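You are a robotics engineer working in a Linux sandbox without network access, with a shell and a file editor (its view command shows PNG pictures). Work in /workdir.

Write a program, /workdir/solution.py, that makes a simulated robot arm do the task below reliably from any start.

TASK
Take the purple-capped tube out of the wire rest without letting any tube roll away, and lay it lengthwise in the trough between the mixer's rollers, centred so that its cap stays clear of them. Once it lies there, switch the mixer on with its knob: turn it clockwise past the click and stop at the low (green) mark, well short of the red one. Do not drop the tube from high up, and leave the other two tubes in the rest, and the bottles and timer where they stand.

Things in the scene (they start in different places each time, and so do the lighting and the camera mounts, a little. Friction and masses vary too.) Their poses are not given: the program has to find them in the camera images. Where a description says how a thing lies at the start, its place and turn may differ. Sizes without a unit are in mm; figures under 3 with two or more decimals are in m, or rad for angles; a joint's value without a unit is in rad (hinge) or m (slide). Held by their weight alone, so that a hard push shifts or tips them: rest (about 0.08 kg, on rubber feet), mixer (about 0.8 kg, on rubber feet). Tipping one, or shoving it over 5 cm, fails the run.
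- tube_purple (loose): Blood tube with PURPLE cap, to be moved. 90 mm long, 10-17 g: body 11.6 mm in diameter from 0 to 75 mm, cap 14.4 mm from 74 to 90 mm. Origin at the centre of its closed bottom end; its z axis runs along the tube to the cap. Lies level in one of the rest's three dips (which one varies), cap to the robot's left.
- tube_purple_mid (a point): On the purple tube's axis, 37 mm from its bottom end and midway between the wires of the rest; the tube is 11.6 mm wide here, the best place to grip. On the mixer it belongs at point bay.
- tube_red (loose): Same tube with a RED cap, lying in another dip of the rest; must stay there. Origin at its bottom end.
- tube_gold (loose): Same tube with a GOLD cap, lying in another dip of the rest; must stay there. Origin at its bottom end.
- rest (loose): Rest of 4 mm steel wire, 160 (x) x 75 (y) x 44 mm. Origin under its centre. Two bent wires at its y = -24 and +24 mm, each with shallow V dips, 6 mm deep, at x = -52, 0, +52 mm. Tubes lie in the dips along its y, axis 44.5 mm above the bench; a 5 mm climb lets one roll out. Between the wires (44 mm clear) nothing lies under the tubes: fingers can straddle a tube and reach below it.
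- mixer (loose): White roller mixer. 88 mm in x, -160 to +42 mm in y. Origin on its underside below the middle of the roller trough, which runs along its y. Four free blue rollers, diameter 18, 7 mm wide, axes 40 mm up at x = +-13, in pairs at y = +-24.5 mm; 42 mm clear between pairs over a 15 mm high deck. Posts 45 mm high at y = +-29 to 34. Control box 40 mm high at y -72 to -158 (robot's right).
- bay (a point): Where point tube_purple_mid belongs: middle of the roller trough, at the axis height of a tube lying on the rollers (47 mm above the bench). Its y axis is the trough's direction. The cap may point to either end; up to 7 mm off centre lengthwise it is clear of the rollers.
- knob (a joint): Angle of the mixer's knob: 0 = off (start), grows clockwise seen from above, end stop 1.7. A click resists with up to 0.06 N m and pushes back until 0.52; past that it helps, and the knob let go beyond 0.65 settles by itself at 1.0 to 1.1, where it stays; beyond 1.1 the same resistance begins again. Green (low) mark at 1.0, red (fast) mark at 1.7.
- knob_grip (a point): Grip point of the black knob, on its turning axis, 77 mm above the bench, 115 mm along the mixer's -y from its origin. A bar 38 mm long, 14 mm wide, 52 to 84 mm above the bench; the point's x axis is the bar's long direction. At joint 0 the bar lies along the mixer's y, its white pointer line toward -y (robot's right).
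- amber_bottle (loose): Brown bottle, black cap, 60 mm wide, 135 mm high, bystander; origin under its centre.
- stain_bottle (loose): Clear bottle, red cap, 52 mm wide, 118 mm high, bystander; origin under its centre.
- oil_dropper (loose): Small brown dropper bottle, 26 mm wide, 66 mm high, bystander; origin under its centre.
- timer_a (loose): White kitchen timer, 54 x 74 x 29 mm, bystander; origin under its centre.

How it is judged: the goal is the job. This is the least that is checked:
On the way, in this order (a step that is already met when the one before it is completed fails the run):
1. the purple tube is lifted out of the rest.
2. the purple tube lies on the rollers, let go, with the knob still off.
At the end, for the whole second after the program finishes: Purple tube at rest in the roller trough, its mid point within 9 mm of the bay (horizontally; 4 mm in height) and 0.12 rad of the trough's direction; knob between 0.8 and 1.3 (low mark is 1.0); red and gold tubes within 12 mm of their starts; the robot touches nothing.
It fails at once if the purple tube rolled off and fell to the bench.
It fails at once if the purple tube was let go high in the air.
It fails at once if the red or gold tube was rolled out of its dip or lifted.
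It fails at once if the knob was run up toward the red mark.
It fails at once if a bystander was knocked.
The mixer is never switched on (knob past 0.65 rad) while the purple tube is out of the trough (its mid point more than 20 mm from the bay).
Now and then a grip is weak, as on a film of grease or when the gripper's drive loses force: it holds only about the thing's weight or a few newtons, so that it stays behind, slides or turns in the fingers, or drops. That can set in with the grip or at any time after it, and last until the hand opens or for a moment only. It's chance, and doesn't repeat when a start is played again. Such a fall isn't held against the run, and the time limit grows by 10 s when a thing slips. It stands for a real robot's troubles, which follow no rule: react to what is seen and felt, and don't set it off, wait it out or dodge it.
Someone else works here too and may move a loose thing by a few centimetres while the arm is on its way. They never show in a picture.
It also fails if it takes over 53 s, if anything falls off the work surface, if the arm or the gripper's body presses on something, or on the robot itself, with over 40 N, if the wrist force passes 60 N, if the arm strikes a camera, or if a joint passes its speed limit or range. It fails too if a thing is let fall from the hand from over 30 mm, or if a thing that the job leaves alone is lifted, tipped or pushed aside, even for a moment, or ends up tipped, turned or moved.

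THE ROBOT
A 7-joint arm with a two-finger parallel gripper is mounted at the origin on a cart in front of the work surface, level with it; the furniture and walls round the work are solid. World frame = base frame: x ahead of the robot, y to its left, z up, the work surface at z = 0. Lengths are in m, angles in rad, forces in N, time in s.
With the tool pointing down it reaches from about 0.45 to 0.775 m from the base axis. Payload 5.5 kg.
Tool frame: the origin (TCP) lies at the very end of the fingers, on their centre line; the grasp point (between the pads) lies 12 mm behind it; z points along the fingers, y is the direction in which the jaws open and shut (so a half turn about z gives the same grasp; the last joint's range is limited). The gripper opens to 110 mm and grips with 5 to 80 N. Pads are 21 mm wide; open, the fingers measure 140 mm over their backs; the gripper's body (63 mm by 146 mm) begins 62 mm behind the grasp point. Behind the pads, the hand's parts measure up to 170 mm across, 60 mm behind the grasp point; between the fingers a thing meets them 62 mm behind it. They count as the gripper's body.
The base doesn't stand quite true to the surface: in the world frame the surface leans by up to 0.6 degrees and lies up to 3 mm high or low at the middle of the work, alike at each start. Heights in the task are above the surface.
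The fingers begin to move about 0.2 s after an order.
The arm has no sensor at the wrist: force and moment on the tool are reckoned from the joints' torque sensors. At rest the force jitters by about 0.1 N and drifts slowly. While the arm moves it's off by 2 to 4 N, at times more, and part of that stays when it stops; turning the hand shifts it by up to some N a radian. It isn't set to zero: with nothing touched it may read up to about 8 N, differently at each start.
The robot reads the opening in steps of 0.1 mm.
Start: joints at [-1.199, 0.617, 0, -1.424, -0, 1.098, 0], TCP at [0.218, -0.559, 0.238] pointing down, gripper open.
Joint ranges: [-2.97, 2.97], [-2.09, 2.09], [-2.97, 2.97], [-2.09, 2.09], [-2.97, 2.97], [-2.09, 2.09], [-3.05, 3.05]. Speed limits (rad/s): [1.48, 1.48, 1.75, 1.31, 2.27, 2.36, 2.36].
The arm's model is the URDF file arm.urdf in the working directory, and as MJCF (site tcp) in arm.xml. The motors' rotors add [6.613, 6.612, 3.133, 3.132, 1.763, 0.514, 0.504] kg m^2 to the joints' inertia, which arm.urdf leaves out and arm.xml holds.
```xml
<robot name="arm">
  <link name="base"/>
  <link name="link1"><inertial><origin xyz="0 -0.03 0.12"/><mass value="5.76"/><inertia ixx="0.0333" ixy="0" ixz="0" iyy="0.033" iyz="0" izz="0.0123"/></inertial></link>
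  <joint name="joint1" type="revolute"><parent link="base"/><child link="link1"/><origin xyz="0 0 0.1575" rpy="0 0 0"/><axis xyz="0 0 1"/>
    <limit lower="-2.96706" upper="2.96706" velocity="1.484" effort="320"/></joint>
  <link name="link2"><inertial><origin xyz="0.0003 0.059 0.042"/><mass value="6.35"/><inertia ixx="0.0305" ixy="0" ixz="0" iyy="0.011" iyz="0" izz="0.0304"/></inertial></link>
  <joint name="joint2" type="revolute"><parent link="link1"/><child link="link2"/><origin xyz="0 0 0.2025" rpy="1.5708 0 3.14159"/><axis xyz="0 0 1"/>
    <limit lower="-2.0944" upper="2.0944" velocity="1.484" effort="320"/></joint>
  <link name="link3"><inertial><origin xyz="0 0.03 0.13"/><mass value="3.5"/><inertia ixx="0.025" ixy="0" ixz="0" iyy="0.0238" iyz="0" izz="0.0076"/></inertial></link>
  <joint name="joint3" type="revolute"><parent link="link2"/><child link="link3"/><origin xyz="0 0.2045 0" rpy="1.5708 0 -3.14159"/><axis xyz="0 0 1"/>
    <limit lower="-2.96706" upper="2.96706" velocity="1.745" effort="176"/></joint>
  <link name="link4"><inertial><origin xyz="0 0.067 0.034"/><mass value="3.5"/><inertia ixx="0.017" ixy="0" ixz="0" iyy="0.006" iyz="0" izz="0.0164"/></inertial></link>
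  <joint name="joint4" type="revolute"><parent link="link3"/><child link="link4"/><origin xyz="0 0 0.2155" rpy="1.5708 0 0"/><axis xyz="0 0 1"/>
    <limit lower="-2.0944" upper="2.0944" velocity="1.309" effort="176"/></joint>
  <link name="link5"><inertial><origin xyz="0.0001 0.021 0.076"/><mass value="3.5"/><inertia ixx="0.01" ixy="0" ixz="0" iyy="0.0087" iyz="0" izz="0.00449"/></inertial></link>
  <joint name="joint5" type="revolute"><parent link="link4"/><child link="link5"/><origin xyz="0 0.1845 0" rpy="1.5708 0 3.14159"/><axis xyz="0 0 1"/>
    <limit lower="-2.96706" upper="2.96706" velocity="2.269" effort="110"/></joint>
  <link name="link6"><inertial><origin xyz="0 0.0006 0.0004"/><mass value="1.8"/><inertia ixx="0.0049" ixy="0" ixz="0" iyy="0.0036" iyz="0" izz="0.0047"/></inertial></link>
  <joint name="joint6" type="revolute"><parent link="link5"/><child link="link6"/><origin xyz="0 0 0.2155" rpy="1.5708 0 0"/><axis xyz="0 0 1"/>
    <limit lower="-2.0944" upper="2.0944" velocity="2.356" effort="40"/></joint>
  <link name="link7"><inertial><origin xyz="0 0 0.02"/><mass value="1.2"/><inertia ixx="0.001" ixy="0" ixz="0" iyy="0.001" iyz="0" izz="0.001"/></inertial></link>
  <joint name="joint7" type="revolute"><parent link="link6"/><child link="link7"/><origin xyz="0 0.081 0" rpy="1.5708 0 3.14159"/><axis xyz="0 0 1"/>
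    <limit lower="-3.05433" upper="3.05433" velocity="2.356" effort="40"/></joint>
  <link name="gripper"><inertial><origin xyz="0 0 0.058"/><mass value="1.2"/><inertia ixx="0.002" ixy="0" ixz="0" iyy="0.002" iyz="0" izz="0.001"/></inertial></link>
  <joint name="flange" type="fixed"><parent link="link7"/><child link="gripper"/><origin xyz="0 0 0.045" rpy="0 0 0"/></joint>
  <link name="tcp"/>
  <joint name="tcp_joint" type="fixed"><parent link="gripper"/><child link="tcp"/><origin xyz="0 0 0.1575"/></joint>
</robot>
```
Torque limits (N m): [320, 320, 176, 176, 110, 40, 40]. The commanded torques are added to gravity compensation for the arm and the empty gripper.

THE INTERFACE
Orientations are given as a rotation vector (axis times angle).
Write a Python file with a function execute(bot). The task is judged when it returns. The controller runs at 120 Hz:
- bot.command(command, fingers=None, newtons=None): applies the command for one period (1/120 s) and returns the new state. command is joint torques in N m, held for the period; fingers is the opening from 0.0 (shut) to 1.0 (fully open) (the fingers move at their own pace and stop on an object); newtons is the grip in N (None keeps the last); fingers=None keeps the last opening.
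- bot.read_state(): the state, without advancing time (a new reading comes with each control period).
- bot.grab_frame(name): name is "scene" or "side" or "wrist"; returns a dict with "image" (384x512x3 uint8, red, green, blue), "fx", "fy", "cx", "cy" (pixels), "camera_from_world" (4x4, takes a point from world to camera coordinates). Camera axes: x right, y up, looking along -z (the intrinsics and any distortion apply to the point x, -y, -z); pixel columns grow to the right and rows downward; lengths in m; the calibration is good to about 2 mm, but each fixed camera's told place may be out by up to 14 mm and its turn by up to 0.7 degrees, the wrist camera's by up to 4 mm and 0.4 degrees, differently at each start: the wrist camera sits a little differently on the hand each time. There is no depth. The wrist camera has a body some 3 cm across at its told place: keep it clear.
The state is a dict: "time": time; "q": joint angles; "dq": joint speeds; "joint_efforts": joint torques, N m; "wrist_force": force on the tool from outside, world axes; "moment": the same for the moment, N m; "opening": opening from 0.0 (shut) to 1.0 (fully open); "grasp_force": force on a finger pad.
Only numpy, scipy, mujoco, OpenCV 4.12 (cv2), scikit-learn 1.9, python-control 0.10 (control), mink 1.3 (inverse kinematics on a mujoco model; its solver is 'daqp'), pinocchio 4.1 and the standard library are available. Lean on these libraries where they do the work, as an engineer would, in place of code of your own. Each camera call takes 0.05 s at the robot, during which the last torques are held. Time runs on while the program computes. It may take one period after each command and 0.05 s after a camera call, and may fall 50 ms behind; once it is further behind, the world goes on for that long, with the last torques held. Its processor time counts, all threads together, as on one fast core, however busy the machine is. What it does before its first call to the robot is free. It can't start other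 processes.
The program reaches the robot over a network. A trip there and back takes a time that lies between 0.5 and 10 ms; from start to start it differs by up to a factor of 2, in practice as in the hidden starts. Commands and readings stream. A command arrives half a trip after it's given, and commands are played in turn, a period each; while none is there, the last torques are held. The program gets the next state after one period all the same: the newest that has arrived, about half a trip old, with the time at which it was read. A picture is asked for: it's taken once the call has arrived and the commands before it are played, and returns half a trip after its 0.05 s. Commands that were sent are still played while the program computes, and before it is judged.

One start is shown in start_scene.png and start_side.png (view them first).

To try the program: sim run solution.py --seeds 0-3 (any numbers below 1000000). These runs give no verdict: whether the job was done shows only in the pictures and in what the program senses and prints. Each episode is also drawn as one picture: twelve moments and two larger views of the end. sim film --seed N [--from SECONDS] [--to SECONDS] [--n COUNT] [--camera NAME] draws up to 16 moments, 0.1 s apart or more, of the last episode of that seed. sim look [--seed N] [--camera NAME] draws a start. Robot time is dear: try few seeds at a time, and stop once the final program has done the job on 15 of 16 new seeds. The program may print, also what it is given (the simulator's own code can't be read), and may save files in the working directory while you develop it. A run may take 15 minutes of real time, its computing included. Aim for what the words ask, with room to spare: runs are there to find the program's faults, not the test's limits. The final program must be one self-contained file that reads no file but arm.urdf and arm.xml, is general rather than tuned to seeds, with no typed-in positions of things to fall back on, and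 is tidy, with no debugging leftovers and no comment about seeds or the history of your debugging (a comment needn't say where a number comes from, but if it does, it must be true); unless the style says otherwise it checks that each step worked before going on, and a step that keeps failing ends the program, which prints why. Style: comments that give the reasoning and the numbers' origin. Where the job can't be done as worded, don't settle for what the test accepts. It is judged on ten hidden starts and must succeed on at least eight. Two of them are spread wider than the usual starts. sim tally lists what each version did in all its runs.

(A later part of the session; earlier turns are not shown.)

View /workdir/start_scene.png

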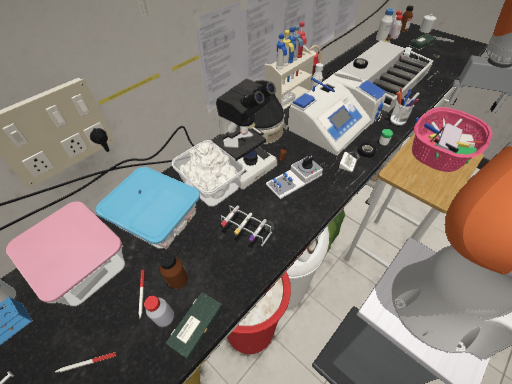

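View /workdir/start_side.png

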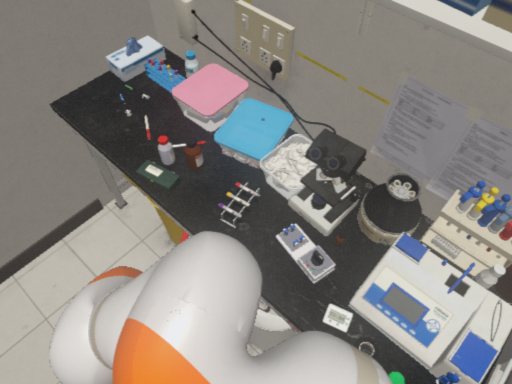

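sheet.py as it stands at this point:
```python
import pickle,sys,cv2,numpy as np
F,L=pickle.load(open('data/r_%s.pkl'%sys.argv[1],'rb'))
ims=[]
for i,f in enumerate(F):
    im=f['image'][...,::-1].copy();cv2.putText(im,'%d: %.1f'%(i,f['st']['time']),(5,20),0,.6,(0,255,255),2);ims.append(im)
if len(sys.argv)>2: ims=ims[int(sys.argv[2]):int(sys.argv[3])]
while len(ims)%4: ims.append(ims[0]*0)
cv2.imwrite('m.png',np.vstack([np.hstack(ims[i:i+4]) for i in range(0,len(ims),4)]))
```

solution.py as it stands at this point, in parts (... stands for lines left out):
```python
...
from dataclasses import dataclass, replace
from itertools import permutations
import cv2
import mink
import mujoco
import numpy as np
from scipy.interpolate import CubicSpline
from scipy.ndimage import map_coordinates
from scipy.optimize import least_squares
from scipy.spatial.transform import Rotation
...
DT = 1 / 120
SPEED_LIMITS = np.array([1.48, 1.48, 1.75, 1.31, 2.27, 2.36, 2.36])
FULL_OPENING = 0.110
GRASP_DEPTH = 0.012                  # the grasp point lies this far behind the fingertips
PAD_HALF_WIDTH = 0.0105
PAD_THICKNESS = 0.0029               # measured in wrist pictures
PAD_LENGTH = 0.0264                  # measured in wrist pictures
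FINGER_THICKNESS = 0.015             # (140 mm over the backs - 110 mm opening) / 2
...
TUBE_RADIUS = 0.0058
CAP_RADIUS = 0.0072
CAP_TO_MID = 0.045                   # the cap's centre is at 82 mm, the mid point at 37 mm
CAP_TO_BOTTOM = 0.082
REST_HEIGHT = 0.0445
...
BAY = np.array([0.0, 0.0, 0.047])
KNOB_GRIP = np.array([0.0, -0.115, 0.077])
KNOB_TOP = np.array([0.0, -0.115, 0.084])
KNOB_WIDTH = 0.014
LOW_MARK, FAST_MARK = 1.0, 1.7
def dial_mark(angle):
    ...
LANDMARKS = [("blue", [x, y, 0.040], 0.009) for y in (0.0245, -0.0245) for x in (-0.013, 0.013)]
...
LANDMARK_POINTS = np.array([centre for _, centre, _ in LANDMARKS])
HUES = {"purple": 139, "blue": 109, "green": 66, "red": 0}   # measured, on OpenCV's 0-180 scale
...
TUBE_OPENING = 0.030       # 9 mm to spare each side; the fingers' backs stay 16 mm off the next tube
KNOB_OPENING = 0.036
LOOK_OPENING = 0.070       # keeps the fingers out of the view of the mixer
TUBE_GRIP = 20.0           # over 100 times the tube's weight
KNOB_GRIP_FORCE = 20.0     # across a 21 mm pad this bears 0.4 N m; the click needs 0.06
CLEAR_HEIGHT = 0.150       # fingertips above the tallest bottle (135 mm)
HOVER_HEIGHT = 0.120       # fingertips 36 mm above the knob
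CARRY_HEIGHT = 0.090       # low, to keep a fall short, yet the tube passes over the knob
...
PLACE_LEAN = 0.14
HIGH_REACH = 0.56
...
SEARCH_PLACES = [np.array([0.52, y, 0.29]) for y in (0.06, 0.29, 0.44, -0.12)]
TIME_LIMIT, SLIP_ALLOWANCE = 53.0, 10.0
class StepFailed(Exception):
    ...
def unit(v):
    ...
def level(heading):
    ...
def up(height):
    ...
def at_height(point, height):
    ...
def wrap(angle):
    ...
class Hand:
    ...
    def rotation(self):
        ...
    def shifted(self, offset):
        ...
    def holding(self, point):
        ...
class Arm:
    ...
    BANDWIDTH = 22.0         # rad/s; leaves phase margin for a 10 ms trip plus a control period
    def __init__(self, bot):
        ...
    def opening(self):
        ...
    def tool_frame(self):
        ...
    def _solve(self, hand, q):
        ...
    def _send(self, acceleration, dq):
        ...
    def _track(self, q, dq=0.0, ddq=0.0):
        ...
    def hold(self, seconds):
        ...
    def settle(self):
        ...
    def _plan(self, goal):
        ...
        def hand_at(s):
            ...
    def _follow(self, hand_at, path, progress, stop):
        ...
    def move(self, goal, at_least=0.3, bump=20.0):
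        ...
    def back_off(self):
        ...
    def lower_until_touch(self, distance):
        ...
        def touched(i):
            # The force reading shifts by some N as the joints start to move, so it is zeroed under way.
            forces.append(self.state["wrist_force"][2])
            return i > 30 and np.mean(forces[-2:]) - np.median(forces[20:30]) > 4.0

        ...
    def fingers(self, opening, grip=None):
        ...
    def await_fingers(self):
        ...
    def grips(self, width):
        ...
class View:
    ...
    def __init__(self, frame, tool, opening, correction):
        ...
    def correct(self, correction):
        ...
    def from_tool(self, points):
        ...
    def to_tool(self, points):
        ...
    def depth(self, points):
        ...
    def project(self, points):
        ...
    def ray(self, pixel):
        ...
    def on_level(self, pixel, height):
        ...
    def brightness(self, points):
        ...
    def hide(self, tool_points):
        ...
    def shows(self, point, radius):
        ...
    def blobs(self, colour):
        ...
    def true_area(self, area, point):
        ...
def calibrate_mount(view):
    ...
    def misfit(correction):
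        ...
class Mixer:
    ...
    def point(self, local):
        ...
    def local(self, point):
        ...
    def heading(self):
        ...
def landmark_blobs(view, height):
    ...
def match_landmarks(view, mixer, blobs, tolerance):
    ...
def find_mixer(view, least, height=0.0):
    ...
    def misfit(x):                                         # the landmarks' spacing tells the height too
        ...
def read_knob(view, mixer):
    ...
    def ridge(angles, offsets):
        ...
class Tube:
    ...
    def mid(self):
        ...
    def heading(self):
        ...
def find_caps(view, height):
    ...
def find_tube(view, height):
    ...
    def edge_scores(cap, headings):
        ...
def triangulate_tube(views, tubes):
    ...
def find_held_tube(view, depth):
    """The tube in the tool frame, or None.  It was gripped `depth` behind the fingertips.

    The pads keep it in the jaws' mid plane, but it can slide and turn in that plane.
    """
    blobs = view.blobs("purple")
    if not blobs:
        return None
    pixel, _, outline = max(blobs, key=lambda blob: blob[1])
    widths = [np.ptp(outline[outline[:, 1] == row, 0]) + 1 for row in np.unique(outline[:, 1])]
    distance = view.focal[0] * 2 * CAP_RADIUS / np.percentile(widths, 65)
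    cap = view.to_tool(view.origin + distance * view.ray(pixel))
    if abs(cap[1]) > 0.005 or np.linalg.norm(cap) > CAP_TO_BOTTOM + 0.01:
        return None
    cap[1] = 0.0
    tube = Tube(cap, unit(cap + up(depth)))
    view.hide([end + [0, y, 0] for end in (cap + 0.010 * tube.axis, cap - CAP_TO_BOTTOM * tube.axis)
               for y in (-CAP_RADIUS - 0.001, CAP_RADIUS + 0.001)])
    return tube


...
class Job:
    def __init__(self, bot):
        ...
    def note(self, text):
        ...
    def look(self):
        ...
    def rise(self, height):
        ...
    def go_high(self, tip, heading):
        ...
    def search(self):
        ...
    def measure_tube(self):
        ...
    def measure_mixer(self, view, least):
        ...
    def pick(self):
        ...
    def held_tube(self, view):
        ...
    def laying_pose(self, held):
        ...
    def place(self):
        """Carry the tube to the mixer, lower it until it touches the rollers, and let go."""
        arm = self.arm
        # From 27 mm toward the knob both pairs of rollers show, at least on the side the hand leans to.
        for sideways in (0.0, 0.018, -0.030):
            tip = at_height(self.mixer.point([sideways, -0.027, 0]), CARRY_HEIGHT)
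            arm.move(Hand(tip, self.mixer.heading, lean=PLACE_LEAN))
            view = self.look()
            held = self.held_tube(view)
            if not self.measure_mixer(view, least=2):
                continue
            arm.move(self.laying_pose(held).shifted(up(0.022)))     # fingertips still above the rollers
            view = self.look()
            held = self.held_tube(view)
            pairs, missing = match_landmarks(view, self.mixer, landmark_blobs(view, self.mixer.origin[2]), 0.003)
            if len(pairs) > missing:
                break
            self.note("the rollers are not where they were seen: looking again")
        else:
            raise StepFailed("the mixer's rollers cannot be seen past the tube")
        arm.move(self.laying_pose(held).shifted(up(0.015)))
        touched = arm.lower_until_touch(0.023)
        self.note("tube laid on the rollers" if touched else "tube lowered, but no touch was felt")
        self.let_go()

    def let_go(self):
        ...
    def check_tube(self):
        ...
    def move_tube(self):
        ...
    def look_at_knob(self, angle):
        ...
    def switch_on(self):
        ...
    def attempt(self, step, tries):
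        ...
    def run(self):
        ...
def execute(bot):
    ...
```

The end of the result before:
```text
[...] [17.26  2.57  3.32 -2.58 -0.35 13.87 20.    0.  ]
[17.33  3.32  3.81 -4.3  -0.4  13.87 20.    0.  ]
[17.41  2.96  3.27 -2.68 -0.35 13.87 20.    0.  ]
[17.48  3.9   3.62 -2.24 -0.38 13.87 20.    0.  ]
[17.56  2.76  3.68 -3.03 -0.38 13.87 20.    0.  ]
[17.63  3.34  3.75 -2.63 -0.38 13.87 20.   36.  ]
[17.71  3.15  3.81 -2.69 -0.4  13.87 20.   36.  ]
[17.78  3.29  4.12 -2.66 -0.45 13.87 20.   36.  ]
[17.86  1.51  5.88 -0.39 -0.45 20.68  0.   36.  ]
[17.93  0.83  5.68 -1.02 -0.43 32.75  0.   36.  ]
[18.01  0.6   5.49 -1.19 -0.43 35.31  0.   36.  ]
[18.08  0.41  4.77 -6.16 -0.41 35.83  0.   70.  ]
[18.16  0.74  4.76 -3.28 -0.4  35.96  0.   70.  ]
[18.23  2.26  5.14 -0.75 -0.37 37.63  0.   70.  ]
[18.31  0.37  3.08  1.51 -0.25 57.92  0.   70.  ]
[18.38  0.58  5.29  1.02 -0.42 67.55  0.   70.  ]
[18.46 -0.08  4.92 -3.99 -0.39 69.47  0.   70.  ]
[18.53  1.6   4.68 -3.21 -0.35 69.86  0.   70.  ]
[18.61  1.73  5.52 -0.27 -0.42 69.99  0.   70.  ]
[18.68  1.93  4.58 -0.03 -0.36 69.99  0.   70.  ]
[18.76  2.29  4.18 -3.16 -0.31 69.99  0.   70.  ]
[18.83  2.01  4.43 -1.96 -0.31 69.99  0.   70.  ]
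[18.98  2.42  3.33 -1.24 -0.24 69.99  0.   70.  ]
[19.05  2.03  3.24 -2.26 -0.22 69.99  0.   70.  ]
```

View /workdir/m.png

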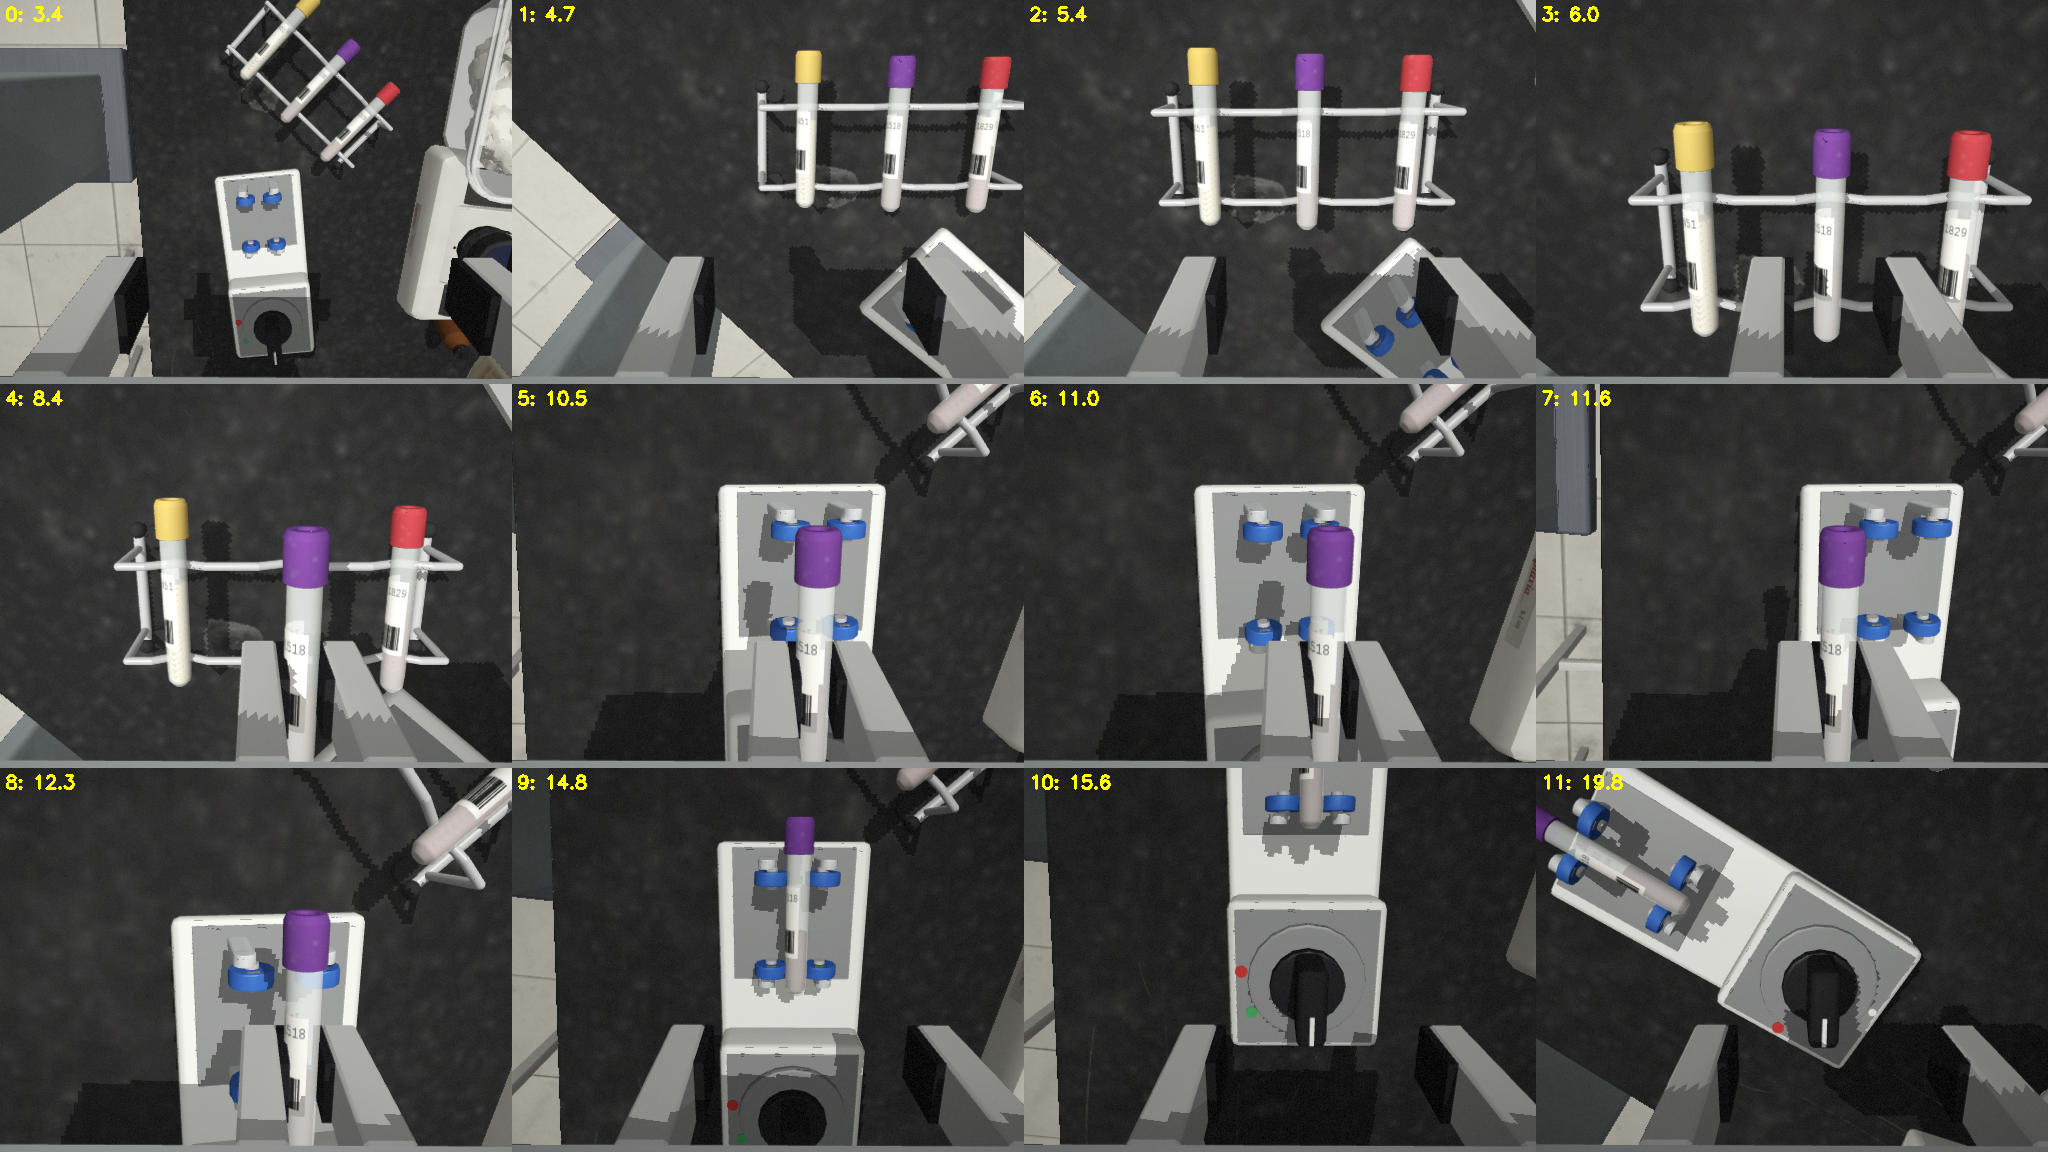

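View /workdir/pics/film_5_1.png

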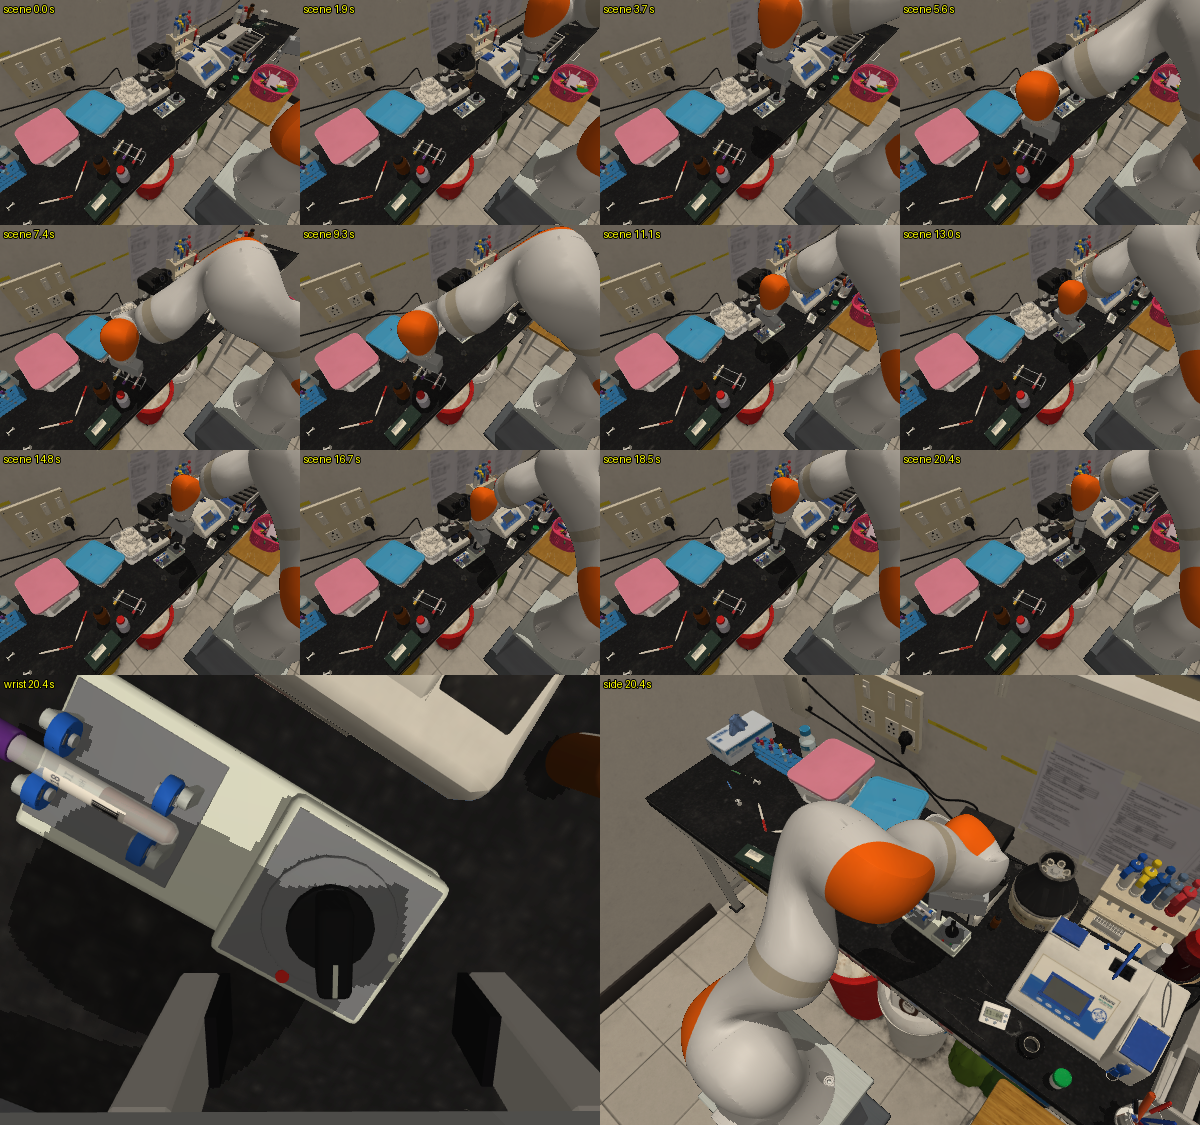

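```bash
cd /workdir; python - <<'E'
s=open('solution.py').read()
s=s.replace("""    widths = [np.ptp(outline[outline[:, 1] == row, 0]) + 1 for row in np.unique(outline[:, 1])]
    distance = view.focal[0] * 2 * CAP_RADIUS / np.percentile(widths, 65)
""","""    # The cap's width gives its distance.  Its colourfulness fades in proportion at the rim, on a white
    # ground as on a black one, so the width can be read to a fraction of a pixel.
    u, v, w, h = cv2.boundingRect(outline)
    patch = view.image[v + h // 3:v + 2 * h // 3 + 1, max(u - 3, 0):u + w + 3].mean(axis=0)
    purple = (patch[:, 0] + patch[:, 2]) / 2 - patch[:, 1]
    width = np.clip(purple / (0.6 * np.median(purple)), 0, 1).sum()
    distance = view.focal[0] * 2 * CAP_RADIUS / width
""")
s=s.replace("""        # From 27 mm toward the knob both pairs of rollers show, at least on the side the hand leans to.
        for sideways in (0.0, 0.018, -0.030):
            tip = at_height(self.mixer.point([sideways, -0.027, 0]), CARRY_HEIGHT)
""","""        # From 40 mm toward the knob both pairs of rollers show, at least on the side the hand leans to.
        # If the mixer has been moved so that the tube hides them, a step to one side uncovers them.
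        for sideways in (0.004, 0.022, -0.030):
            tip = at_height(self.mixer.point([sideways, -0.040, 0]), CARRY_HEIGHT)
""")
s=s.replace("np.median(forces[20:30]) > 4.0","np.median(forces[15:30]) > 5.0")
open('solution.py','w').write(s)
E
cat > offh.py <<'E'
import pickle,glob,sys,numpy as np
from solution import *
np.set_printoptions(precision=1,suppress=True,linewidth=160)
for fn in sorted(glob.glob('data/r_*')):
    F=pickle.load(open(fn,'rb'))[0]
    for f in F:
        if abs(f['st']['opening']*110-11.3)<1:
            v=View(f,f['tool'],f['st']['opening']*.11,f['corr']);t=find_held_tube(v,.012)
            if t is None: print(fn,None);continue
            px=max(v.blobs('purple'),key=lambda b:b[1])[0];o=v.to_tool(v.origin);r=v.ray(px)@v.tool[:3,:3]
            print(fn,round(f['st']['time'],1),t.cap*1000,(o-r*o[1]/r[1])*1000)
E
python offh.py; cat solution.py tail.py > dev.py; sim run dev.py --seeds 3-8
```

```text
seed 3: ran (20.63 s)
  peaks (forces smoothed over 0.04 s; joint_speed as a share of its limit): {'wrist_N': 7.38, 'joint_speed': 0.59}; upsets: ['mixer was moved 25 mm at 5.8 s']
  printed:
    tag 22217619
       tube [0.5634 0.3033 0.045 ] [-0.23   0.973  0.   ] mixer [ 0.5613 -0.0525 -0.0011] 0.114 cal [-0.7 -0.2 -1.7 -1.7]
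       held [-45.3   0.  -14.6] depth 12.0 F 20.0
      9.3 s  tube lifted
       held [-45.1   0.  -14.2] depth 12.0 F 20.0
       held [-45.2   0.  -14.4] depth 12.0 F 20.0
     12.8 s  tube laid on the rollers
     14.2 s  tube -0.4 mm across and +0.2 mm along the trough, skew +0.001 rad
     19.1 s  knob at 1.04 rad
     19.1 s  done
seed 4: ran (20.85 s)
  peaks (forces smoothed over 0.04 s; joint_speed as a share of its limit): {'wrist_N': 8.5, 'joint_speed': 0.59}
  printed:
    tag 22217723
       tube [0.4951 0.1975 0.0449] [0.295 0.956 0.   ] mixer [ 0.5757 -0.0201 -0.0016] -0.191 cal [-0.8 -2.1  2.7 -2.7]
       held [-45.4   0.  -15.5] depth 12.0 F 20.0
     10.1 s  tube lifted
       held [-44.3   0.  -11. ] depth 12.0 F 20.0
       held [-44.7   0.  -12.7] depth 12.0 F 20.0
     13.0 s  tube laid on the rollers
     14.4 s  tube -0.3 mm across and +0.2 mm along the trough, skew -0.004 rad
     19.4 s  knob at 1.04 rad
     19.4 s  done
seed 5: ran (28.67 s)
  peaks (forces smoothed over 0.04 s; joint_speed as a share of its limit): {'wrist_N': 35.77, 'joint_speed': 0.64}
  printed:
    tag 22217740
       tube [0.5179 0.4011 0.046 ] [-0.352  0.936  0.   ] mixer [ 0.5471 -0.0714 -0.0022] 0.099 cal [ 0.2 -3.6  0.8  1.4]
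      7.7 s  move_tube: the hand bumped into something
       tube [0.5179 0.4013 0.0463] [-0.351  0.936  0.   ] mixer [ 0.5471 -0.0714 -0.0022] 0.099 cal [ 0.2 -3.6  0.8  1.4]
     11.6 s  move_tube: the hand bumped into something
       tube [0.5179 0.4012 0.0463] [-0.352  0.936  0.   ] mixer [ 0.5471 -0.0714 -0.0022] 0.099 cal [ 0.2 -3.6  0.8  1.4]
     15.5 s  move_tube: the hand bumped into something
       tube [0.5178 0.4013 0.0463] [-0.352  0.936  0.   ] mixer [ 0.5471 -0.0714 -0.0022] 0.099 cal [ 0.2 -3.6  0.8  1.4]
     19.4 s  move_tube: the hand bumped into something
       tube [0.5179 0.4011 0.0461] [-0.352  0.936  0.   ] mixer [ 0.5471 -0.0714 -0.0022] 0.099 cal [ 0.2 -3.6  0.8  1.4]
     23.3 s  move_tube: the hand bumped into something
       tube [0.5178 0.4013 0.0464] [-0.351  0.936  0.   ] mixer [ 0.5471 -0.0714 -0.0022] 0.099 cal [ 0.2 -3.6  0.8  1.4]
     27.2 s  move_tube: the hand bumped into something
     27.2 s  giving up: move_tube failed 6 times
seed 6: ran (20.13 s)
  peaks (forces smoothed over 0.04 s; joint_speed as a share of its limit): {'wrist_N': 8.82, 'joint_speed': 0.59}
  printed:
    tag 22217726
       tube [0.5687 0.3305 0.0449] [0.073 0.997 0.   ] mixer [ 0.5731  0.0945 -0.002 ] -0.178 cal [ 0.4  0.5 -2.8 -2. ]
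       held [-44.9   0.  -13.4] depth 12.0 F 20.0
      9.2 s  tube lifted
       held [-44.5   0.  -11.9] depth 12.0 F 20.0
       held [-44.6   0.  -12.2] depth 12.0 F 20.0
     12.3 s  tube laid on the rollers
     13.7 s  tube -0.2 mm across and +0.3 mm along the trough, skew +0.001 rad
     18.6 s  knob at 1.02 rad
     18.6 s  done
seed 7: ran (8.58 s)
  peaks (forces smoothed over 0.04 s; joint_speed as a share of its limit): {'wrist_N': 3.58, 'joint_speed': 0.59}
  printed:
    tag 22252632
      4.6 s  move_tube: [0.389 0.154 0.15 ] is out of reach
      5.1 s  move_tube: [0.389 0.154 0.15 ] is out of reach
      5.6 s  move_tube: [0.389 0.154 0.15 ] is out of reach
      6.1 s  move_tube: [0.389 0.154 0.15 ] is out of reach
      6.6 s  move_tube: [0.389 0.154 0.15 ] is out of reach
      7.1 s  move_tube: [0.389 0.154 0.15 ] is out of reach
      7.1 s  giving up: move_tube failed 6 times
seed 8: ran (8.58 s)
  peaks (forces smoothed over 0.04 s; joint_speed as a share of its limit): {'wrist_N': 3.53, 'joint_speed': 0.59}
  printed:
    tag 22254874
      4.6 s  move_tube: [0.371 0.186 0.15 ] is out of reach
      5.1 s  move_tube: [0.371 0.186 0.15 ] is out of reach
      5.6 s  move_tube: [0.371 0.186 0.15 ] is out of reach
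      6.1 s  move_tube: [0.371 0.186 0.15 ] is out of reach
      6.6 s  move_tube: [0.371 0.186 0.15 ] is out of reach
      7.1 s  move_tube: [0.371 0.186 0.15 ] is out of reach
      7.1 s  giving up: move_tube failed 6 times
seed 3 drawn, picture: /workdir/pics/film_11_3.png
seed 4 drawn, picture: /workdir/pics/film_11_4.png
seed 5 drawn, picture: /workdir/pics/film_11_5.png
seed 6 drawn, picture: /workdir/pics/film_11_6.png
seed 7 drawn, picture: /workdir/pics/film_11_7.png
seed 8 drawn, picture: /workdir/pics/film_11_8.png
6 run
Traceback (most recent call last):
  File "/workdir/offh.py", line 10, in <module>
    px=max(v.blobs('purple'),key=lambda b:b[1])[0];o=v.to_tool(v.origin);r=v.ray(px)@v.tool[:3,:3]
       ~~~^^^^^^^^^^^^^^^^^^^^^^^^^^^^^^^^^^^^^
ValueError: max() iterable argument is empty
```

```bash
cd /workdir; python sheet.py 22217740 0 8; cp m.png m1.png; python sheet.py 22254874 0 4; python - <<'E'
import pickle,numpy as np
np.set_printoptions(precision=2,suppress=True,linewidth=160)
F,L=pickle.load(open('data/r_22217740.pkl','rb'))
for r in L[(L[:,0]>6.6)&(L[:,0]<7.7)][::3]: print(r)
for f in F[:5]: print(f['tool'][:3,3]*1000)
E
```

View /workdir/m1.png

View /workdir/pics/film_11_5.png

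View /workdir/m.png

```text
[ 6.61  0.58  0.92  0.   -1.34  0.    0.88 -1.35  1.98 -9.84 -4.36 -3.67 -0.46 -1.66 40.19  0.   30.  ]
[  6.63   0.58   0.92   0.    -1.34   0.     0.87  -1.35   2.81 -10.35  -3.31  -3.7   -0.98  -1.99  35.96   0.    30.  ]
[  6.66   0.59   0.93   0.    -1.34   0.     0.87  -1.34   4.13 -11.1   -2.38  -3.62  -1.44  -2.19  33.52   0.    30.  ]
[ 6.68  0.59  0.93  0.   -1.34 -0.    0.87 -1.34  2.93 -9.71 -3.65 -3.43 -0.98 -1.87 32.1   0.   30.  ]
[ 6.71  0.59  0.94 -0.   -1.34 -0.    0.87 -1.34  3.59 -9.81 -3.89 -3.54 -1.15 -2.01 31.21  0.   30.  ]
[  6.73   0.59   0.94  -0.    -1.34  -0.     0.86  -1.34   2.27 -10.87  -2.88  -3.69  -0.78  -1.86  30.69   0.    30.  ]
[  6.76   0.59   0.94   0.    -1.34   0.     0.86  -1.34   3.37 -10.75  -1.27  -3.42  -1.15  -1.93  30.43   0.    30.  ]
[  6.78   0.59   0.94  -0.    -1.34  -0.     0.86  -1.34   3.6  -11.53  -0.51  -3.6   -1.08  -1.94  30.31   0.    30.  ]
[  6.81   0.59   0.94  -0.    -1.34  -0.     0.86  -1.34   3.93 -12.09   0.96  -3.6   -1.16  -1.97  30.18   0.    30.  ]
[  6.83   0.59   0.94  -0.    -1.34  -0.     0.86  -1.34   3.87 -11.86  -0.37  -3.74  -1.02  -1.96  30.05   0.    30.  ]
[  6.86   0.59   0.94  -0.    -1.34   0.     0.86  -1.34   2.96 -11.02  -1.    -3.61  -0.87  -1.84  30.05   0.    30.  ]
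[  6.88   0.59   0.94  -0.    -1.34  -0.     0.86  -1.34   2.93 -11.43  -1.15  -3.62  -0.84  -1.81  30.05   0.    30.  ]
[  6.91   0.59   0.94  -0.    -1.34  -0.     0.86  -1.34   3.28 -11.24  -0.79  -3.62  -0.85  -1.81  30.05   0.    30.  ]
[  7.     0.59   0.94  -0.    -1.34   0.     0.86  -1.34   2.77 -10.59  -1.1   -3.5   -0.68  -1.69  30.05   0.    30.  ]
[  7.03   0.59   0.94  -0.    -1.34   0.     0.86  -1.34   1.98 -10.81  -1.62  -3.63  -0.51  -1.67  30.05   0.    30.  ]
[  7.05   0.59   0.94  -0.    -1.34   0.     0.86  -1.34   2.19 -10.97  -1.01  -3.57  -0.61  -1.69  30.05   0.    30.  ]
[  7.08   0.59   0.94  -0.    -1.34   0.     0.86  -1.34   2.34 -10.93   0.03  -3.55  -0.63  -1.68  30.05   0.    30.  ]
[  7.1    0.59   0.94  -0.    -1.34  -0.     0.86  -1.34   3.95 -11.48   0.2   -3.62  -1.02  -1.89  30.05   0.    30.  ]
[  7.12   0.59   0.94  -0.    -1.34  -0.     0.86  -1.34   3.41 -11.75  -0.66  -3.68  -0.96  -1.88  30.05   0.    30.  ]
[  7.15   0.59   0.95  -0.    -1.34  -0.     0.86  -1.34   0.12 -13.75   9.87  -3.56  -1.23  -1.86  30.05   0.    30.  ]
[  7.17   0.59   0.95  -0.    -1.34  -0.     0.86  -1.34  -1.61 -14.87  16.14  -3.45  -1.23  -1.8   30.05   0.    30.  ]
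[  7.2    0.59   0.95  -0.    -1.34  -0.     0.86  -1.34  -3.6  -15.62  25.72  -3.08  -1.39  -1.66  30.05   0.    30.  ]
[  7.22   0.59   0.95   0.    -1.34   0.     0.85  -1.34  -4.35 -15.88  30.47  -2.85  -1.71  -1.74  30.05   0.    30.  ]
[  7.25   0.59   0.95   0.    -1.34   0.     0.85  -1.34  -7.72 -17.73  40.74  -2.75  -1.81  -1.67  30.05   0.    30.  ]
[  7.28   0.59   0.95   0.    -1.34   0.     0.85  -1.34  -3.75 -16.1   26.17  -3.31  -1.4   -1.74  30.05   0.    30.  ]
[  7.3    0.59   0.95   0.    -1.34   0.     0.85  -1.34  -3.45 -14.92  22.65  -3.33  -1.    -1.6   30.05   0.    30.  ]
[  7.33   0.59   0.95   0.    -1.34   0.     0.85  -1.34  -5.84 -16.7   28.55  -3.1   -1.26  -1.61  30.05   0.    30.  ]
[  7.35   0.59   0.95   0.    -1.34   0.     0.85  -1.34  -5.66 -16.46  32.34  -2.95  -1.48  -1.63  30.05   0.    30.  ]
[  7.38   0.59   0.95   0.    -1.34   0.     0.85  -1.34  -4.6  -16.17  30.84  -2.99  -1.6   -1.72  30.05   0.    30.  ]
[  7.4    0.59   0.95   0.    -1.34   0.     0.85  -1.34  -5.47 -17.1   35.32  -2.97  -1.77  -1.74  30.05   0.    30.  ]
[  7.42   0.59   0.95  -0.    -1.34   0.     0.85  -1.34  -3.07 -15.12  26.69  -3.    -1.55  -1.71  30.05   0.    30.  ]
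[  7.45   0.59   0.95   0.    -1.34   0.     0.85  -1.34  -1.85 -13.69  16.16  -3.29  -0.92  -1.56  30.05   0.    30.  ]
[  7.47   0.59   0.95   0.    -1.34   0.     0.86  -1.34   1.82 -10.73   4.79  -3.04  -0.97  -1.59  30.05   0.    30.  ]
[  7.5    0.59   0.95   0.    -1.34  -0.     0.86  -1.34   3.55 -10.21  -2.87  -3.24  -1.1   -1.82  30.05   0.    30.  ]
[  7.53   0.59   0.94  -0.    -1.34  -0.     0.86  -1.34   2.5  -11.01  -2.68  -3.44  -0.79  -1.71  30.05   0.    30.  ]
[  7.55   0.59   0.94  -0.    -1.34  -0.     0.86  -1.34   2.89 -10.51  -1.85  -3.43  -0.82  -1.72  30.05   0.    30.  ]
[  7.58   0.59   0.94   0.    -1.34  -0.     0.87  -1.34   3.16 -11.34  -1.52  -3.68  -0.88  -1.84  30.05   0.    30.  ]
[  7.6    0.59   0.94  -0.    -1.34  -0.     0.87  -1.34   2.27 -11.19  -1.51  -3.67  -0.57  -1.67  30.05   0.    30.  ]
[  7.62   0.59   0.94  -0.    -1.34  -0.     0.87  -1.34   2.65 -10.91  -0.2   -3.73  -0.64  -1.72  30.05   0.    30.  ]
[  7.65   0.59   0.94  -0.    -1.34  -0.     0.87  -1.34   3.27 -10.83  -0.39  -3.71  -0.75  -1.78  30.05   0.    30.  ]
[  7.67   0.59   0.94  -0.    -1.34  -0.     0.87  -1.34   2.74 -11.69  -1.17  -3.78  -0.63  -1.72  30.05   0.    30.  ]
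[520.    60.   289.98]
[519.98 290.17 289.99]
[488.14 310.6  149.93]
[544.34 331.52 119.99]
[533.83 358.98  64.03]
```

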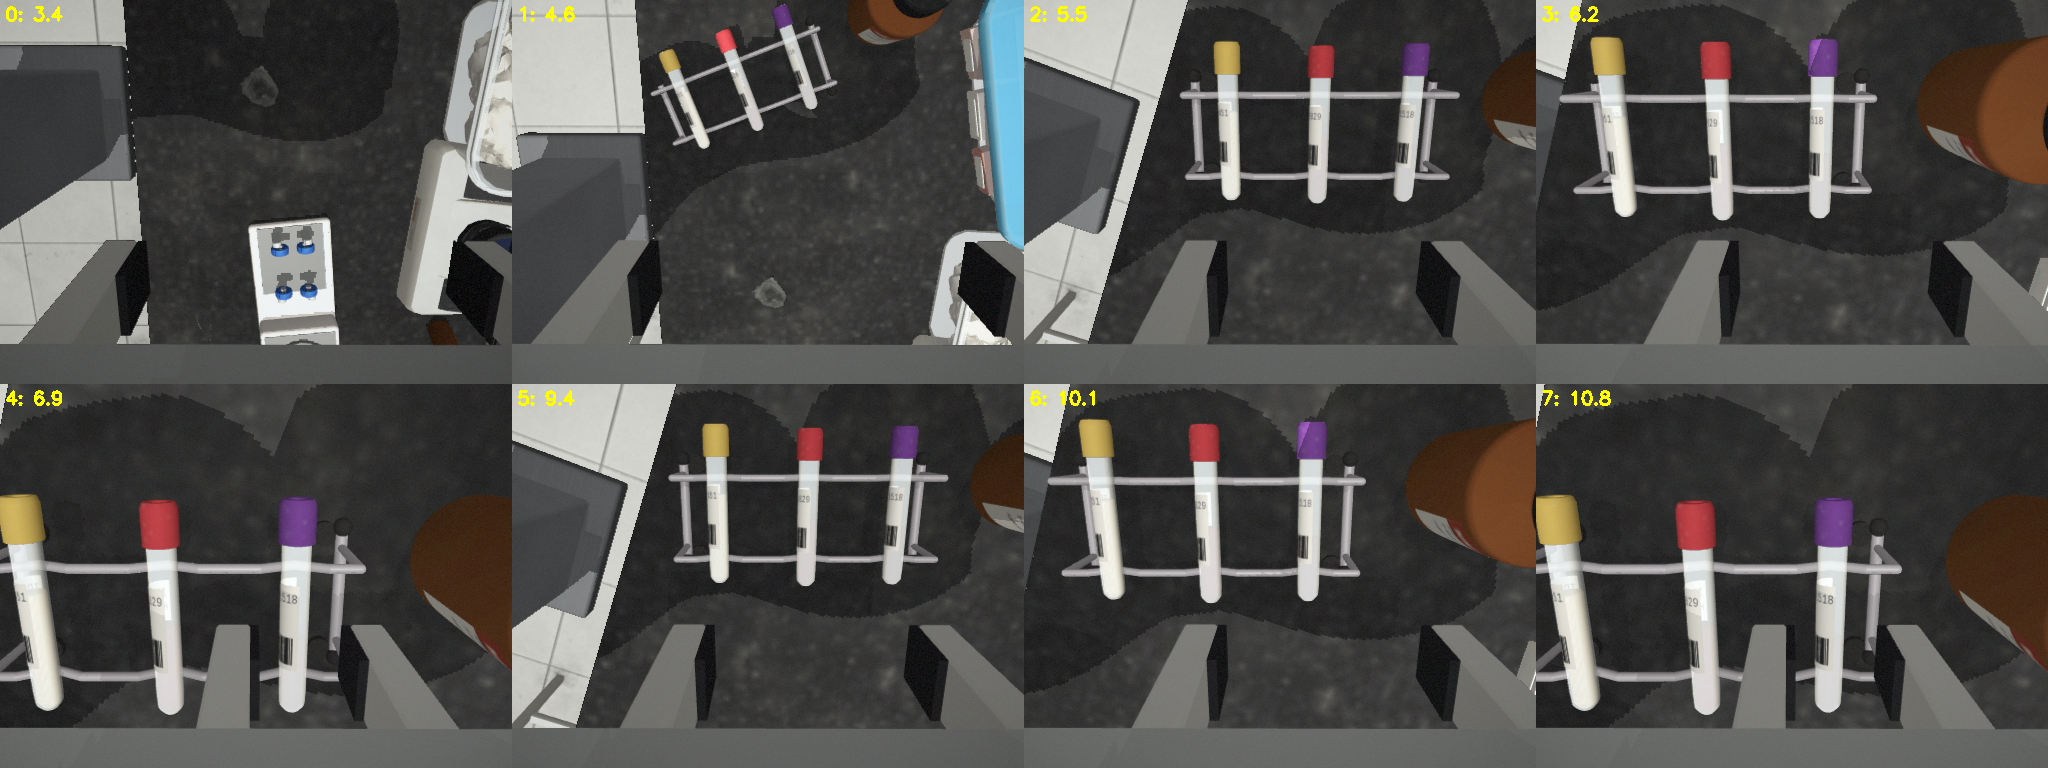

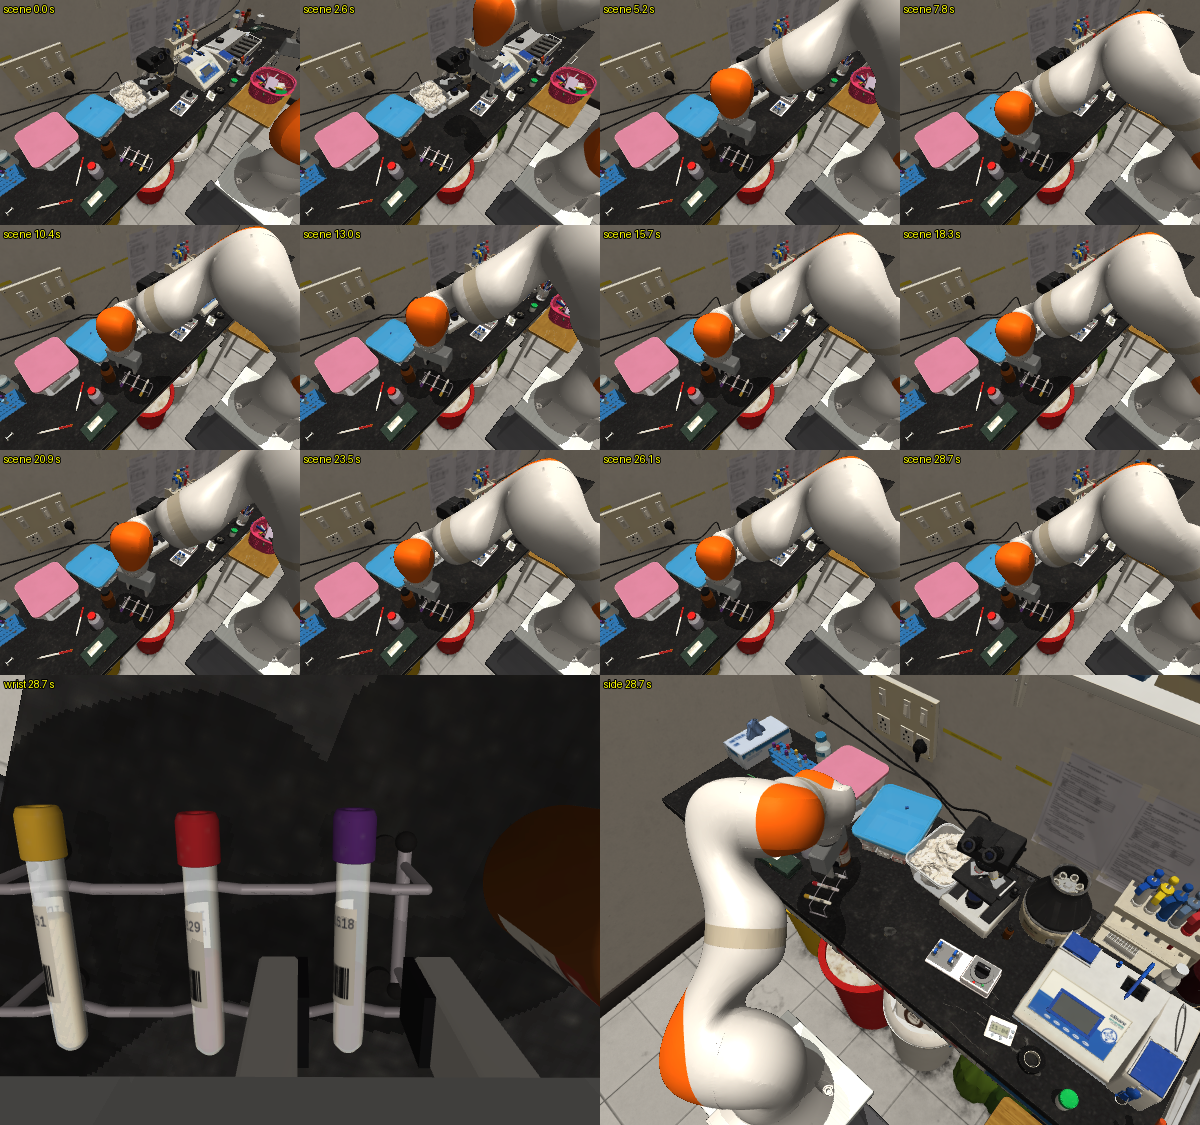

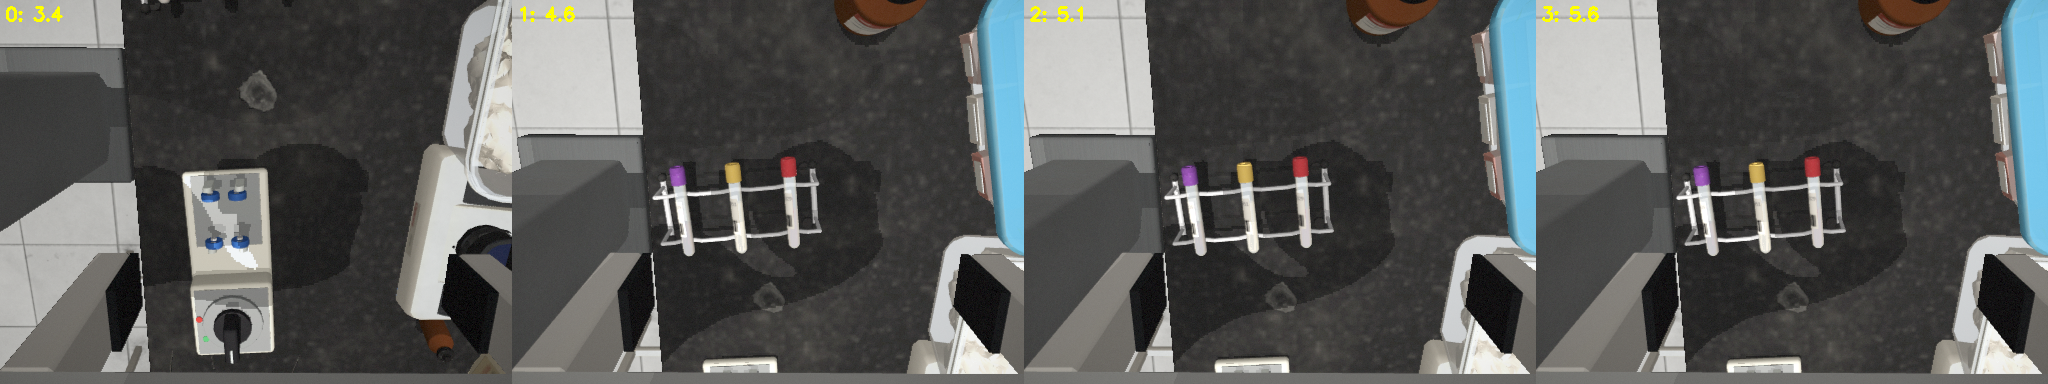

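```bash
cd /workdir; cat solution.py - > p2.py <<'E'
def execute(bot):
    import pickle
    j=Job(bot);a=j.arm;F=[]
    def snap():
        a.settle();f=bot.grab_frame('wrist');F.append(dict(f,tool=a.tool_frame(),st=a.state,corr=j.correction))
    a.move(Hand(np.array([.52,.06,.29]),np.pi/2));j.correction=calibrate_mount(j.look())
    a.move(Hand(np.array([.52,.44,.29]),np.pi/2));snap()
    a.move(Hand(np.array([.50,.36,.13]),np.pi/2,pitch=0.9));snap()
    a.move(Hand(np.array([.56,.36,.13]),np.pi/2,pitch=0.9));snap()
    a.fingers(0.02)
    a.move(Hand(np.array([.55,-.05,.14]),np.pi/2))
    for y,z in((-.08,.12),(-.08,.062),(-.03,.062)):
        a.move(Hand(np.array([.58,y,z]),np.pi/2))
        try: a.move(Hand(np.array([.645,y,z]),np.pi/2),at_least=3.5,bump=7);print('free',y,z)
        except StepFailed: print('contact',a.hand.tip)
        a.move(Hand(np.array([.58,y,z]),np.pi/2))
    pickle.dump(F,open('data/p2.pkl','wb'))
    cv2.imwrite('m.png',cv2.resize(np.hstack([f['image'][...,::-1] for f in F]),None,fx=1.3,fy=1.3))
E
sim run p2.py --seeds 8
```

View /workdir/m.png

```text
seed 8: ran (26.07 s)
  peaks (forces smoothed over 0.04 s; joint_speed as a share of its limit): {'wrist_N': 3.56, 'joint_speed': 0.68}; upsets: ['mixer was moved 16 mm at 10.5 s']
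  printed:
    free -0.08 0.12
    free -0.08 0.062
    free -0.03 0.062
seed 8 drawn, picture: /workdir/pics/film_12_8.png
1 run
```

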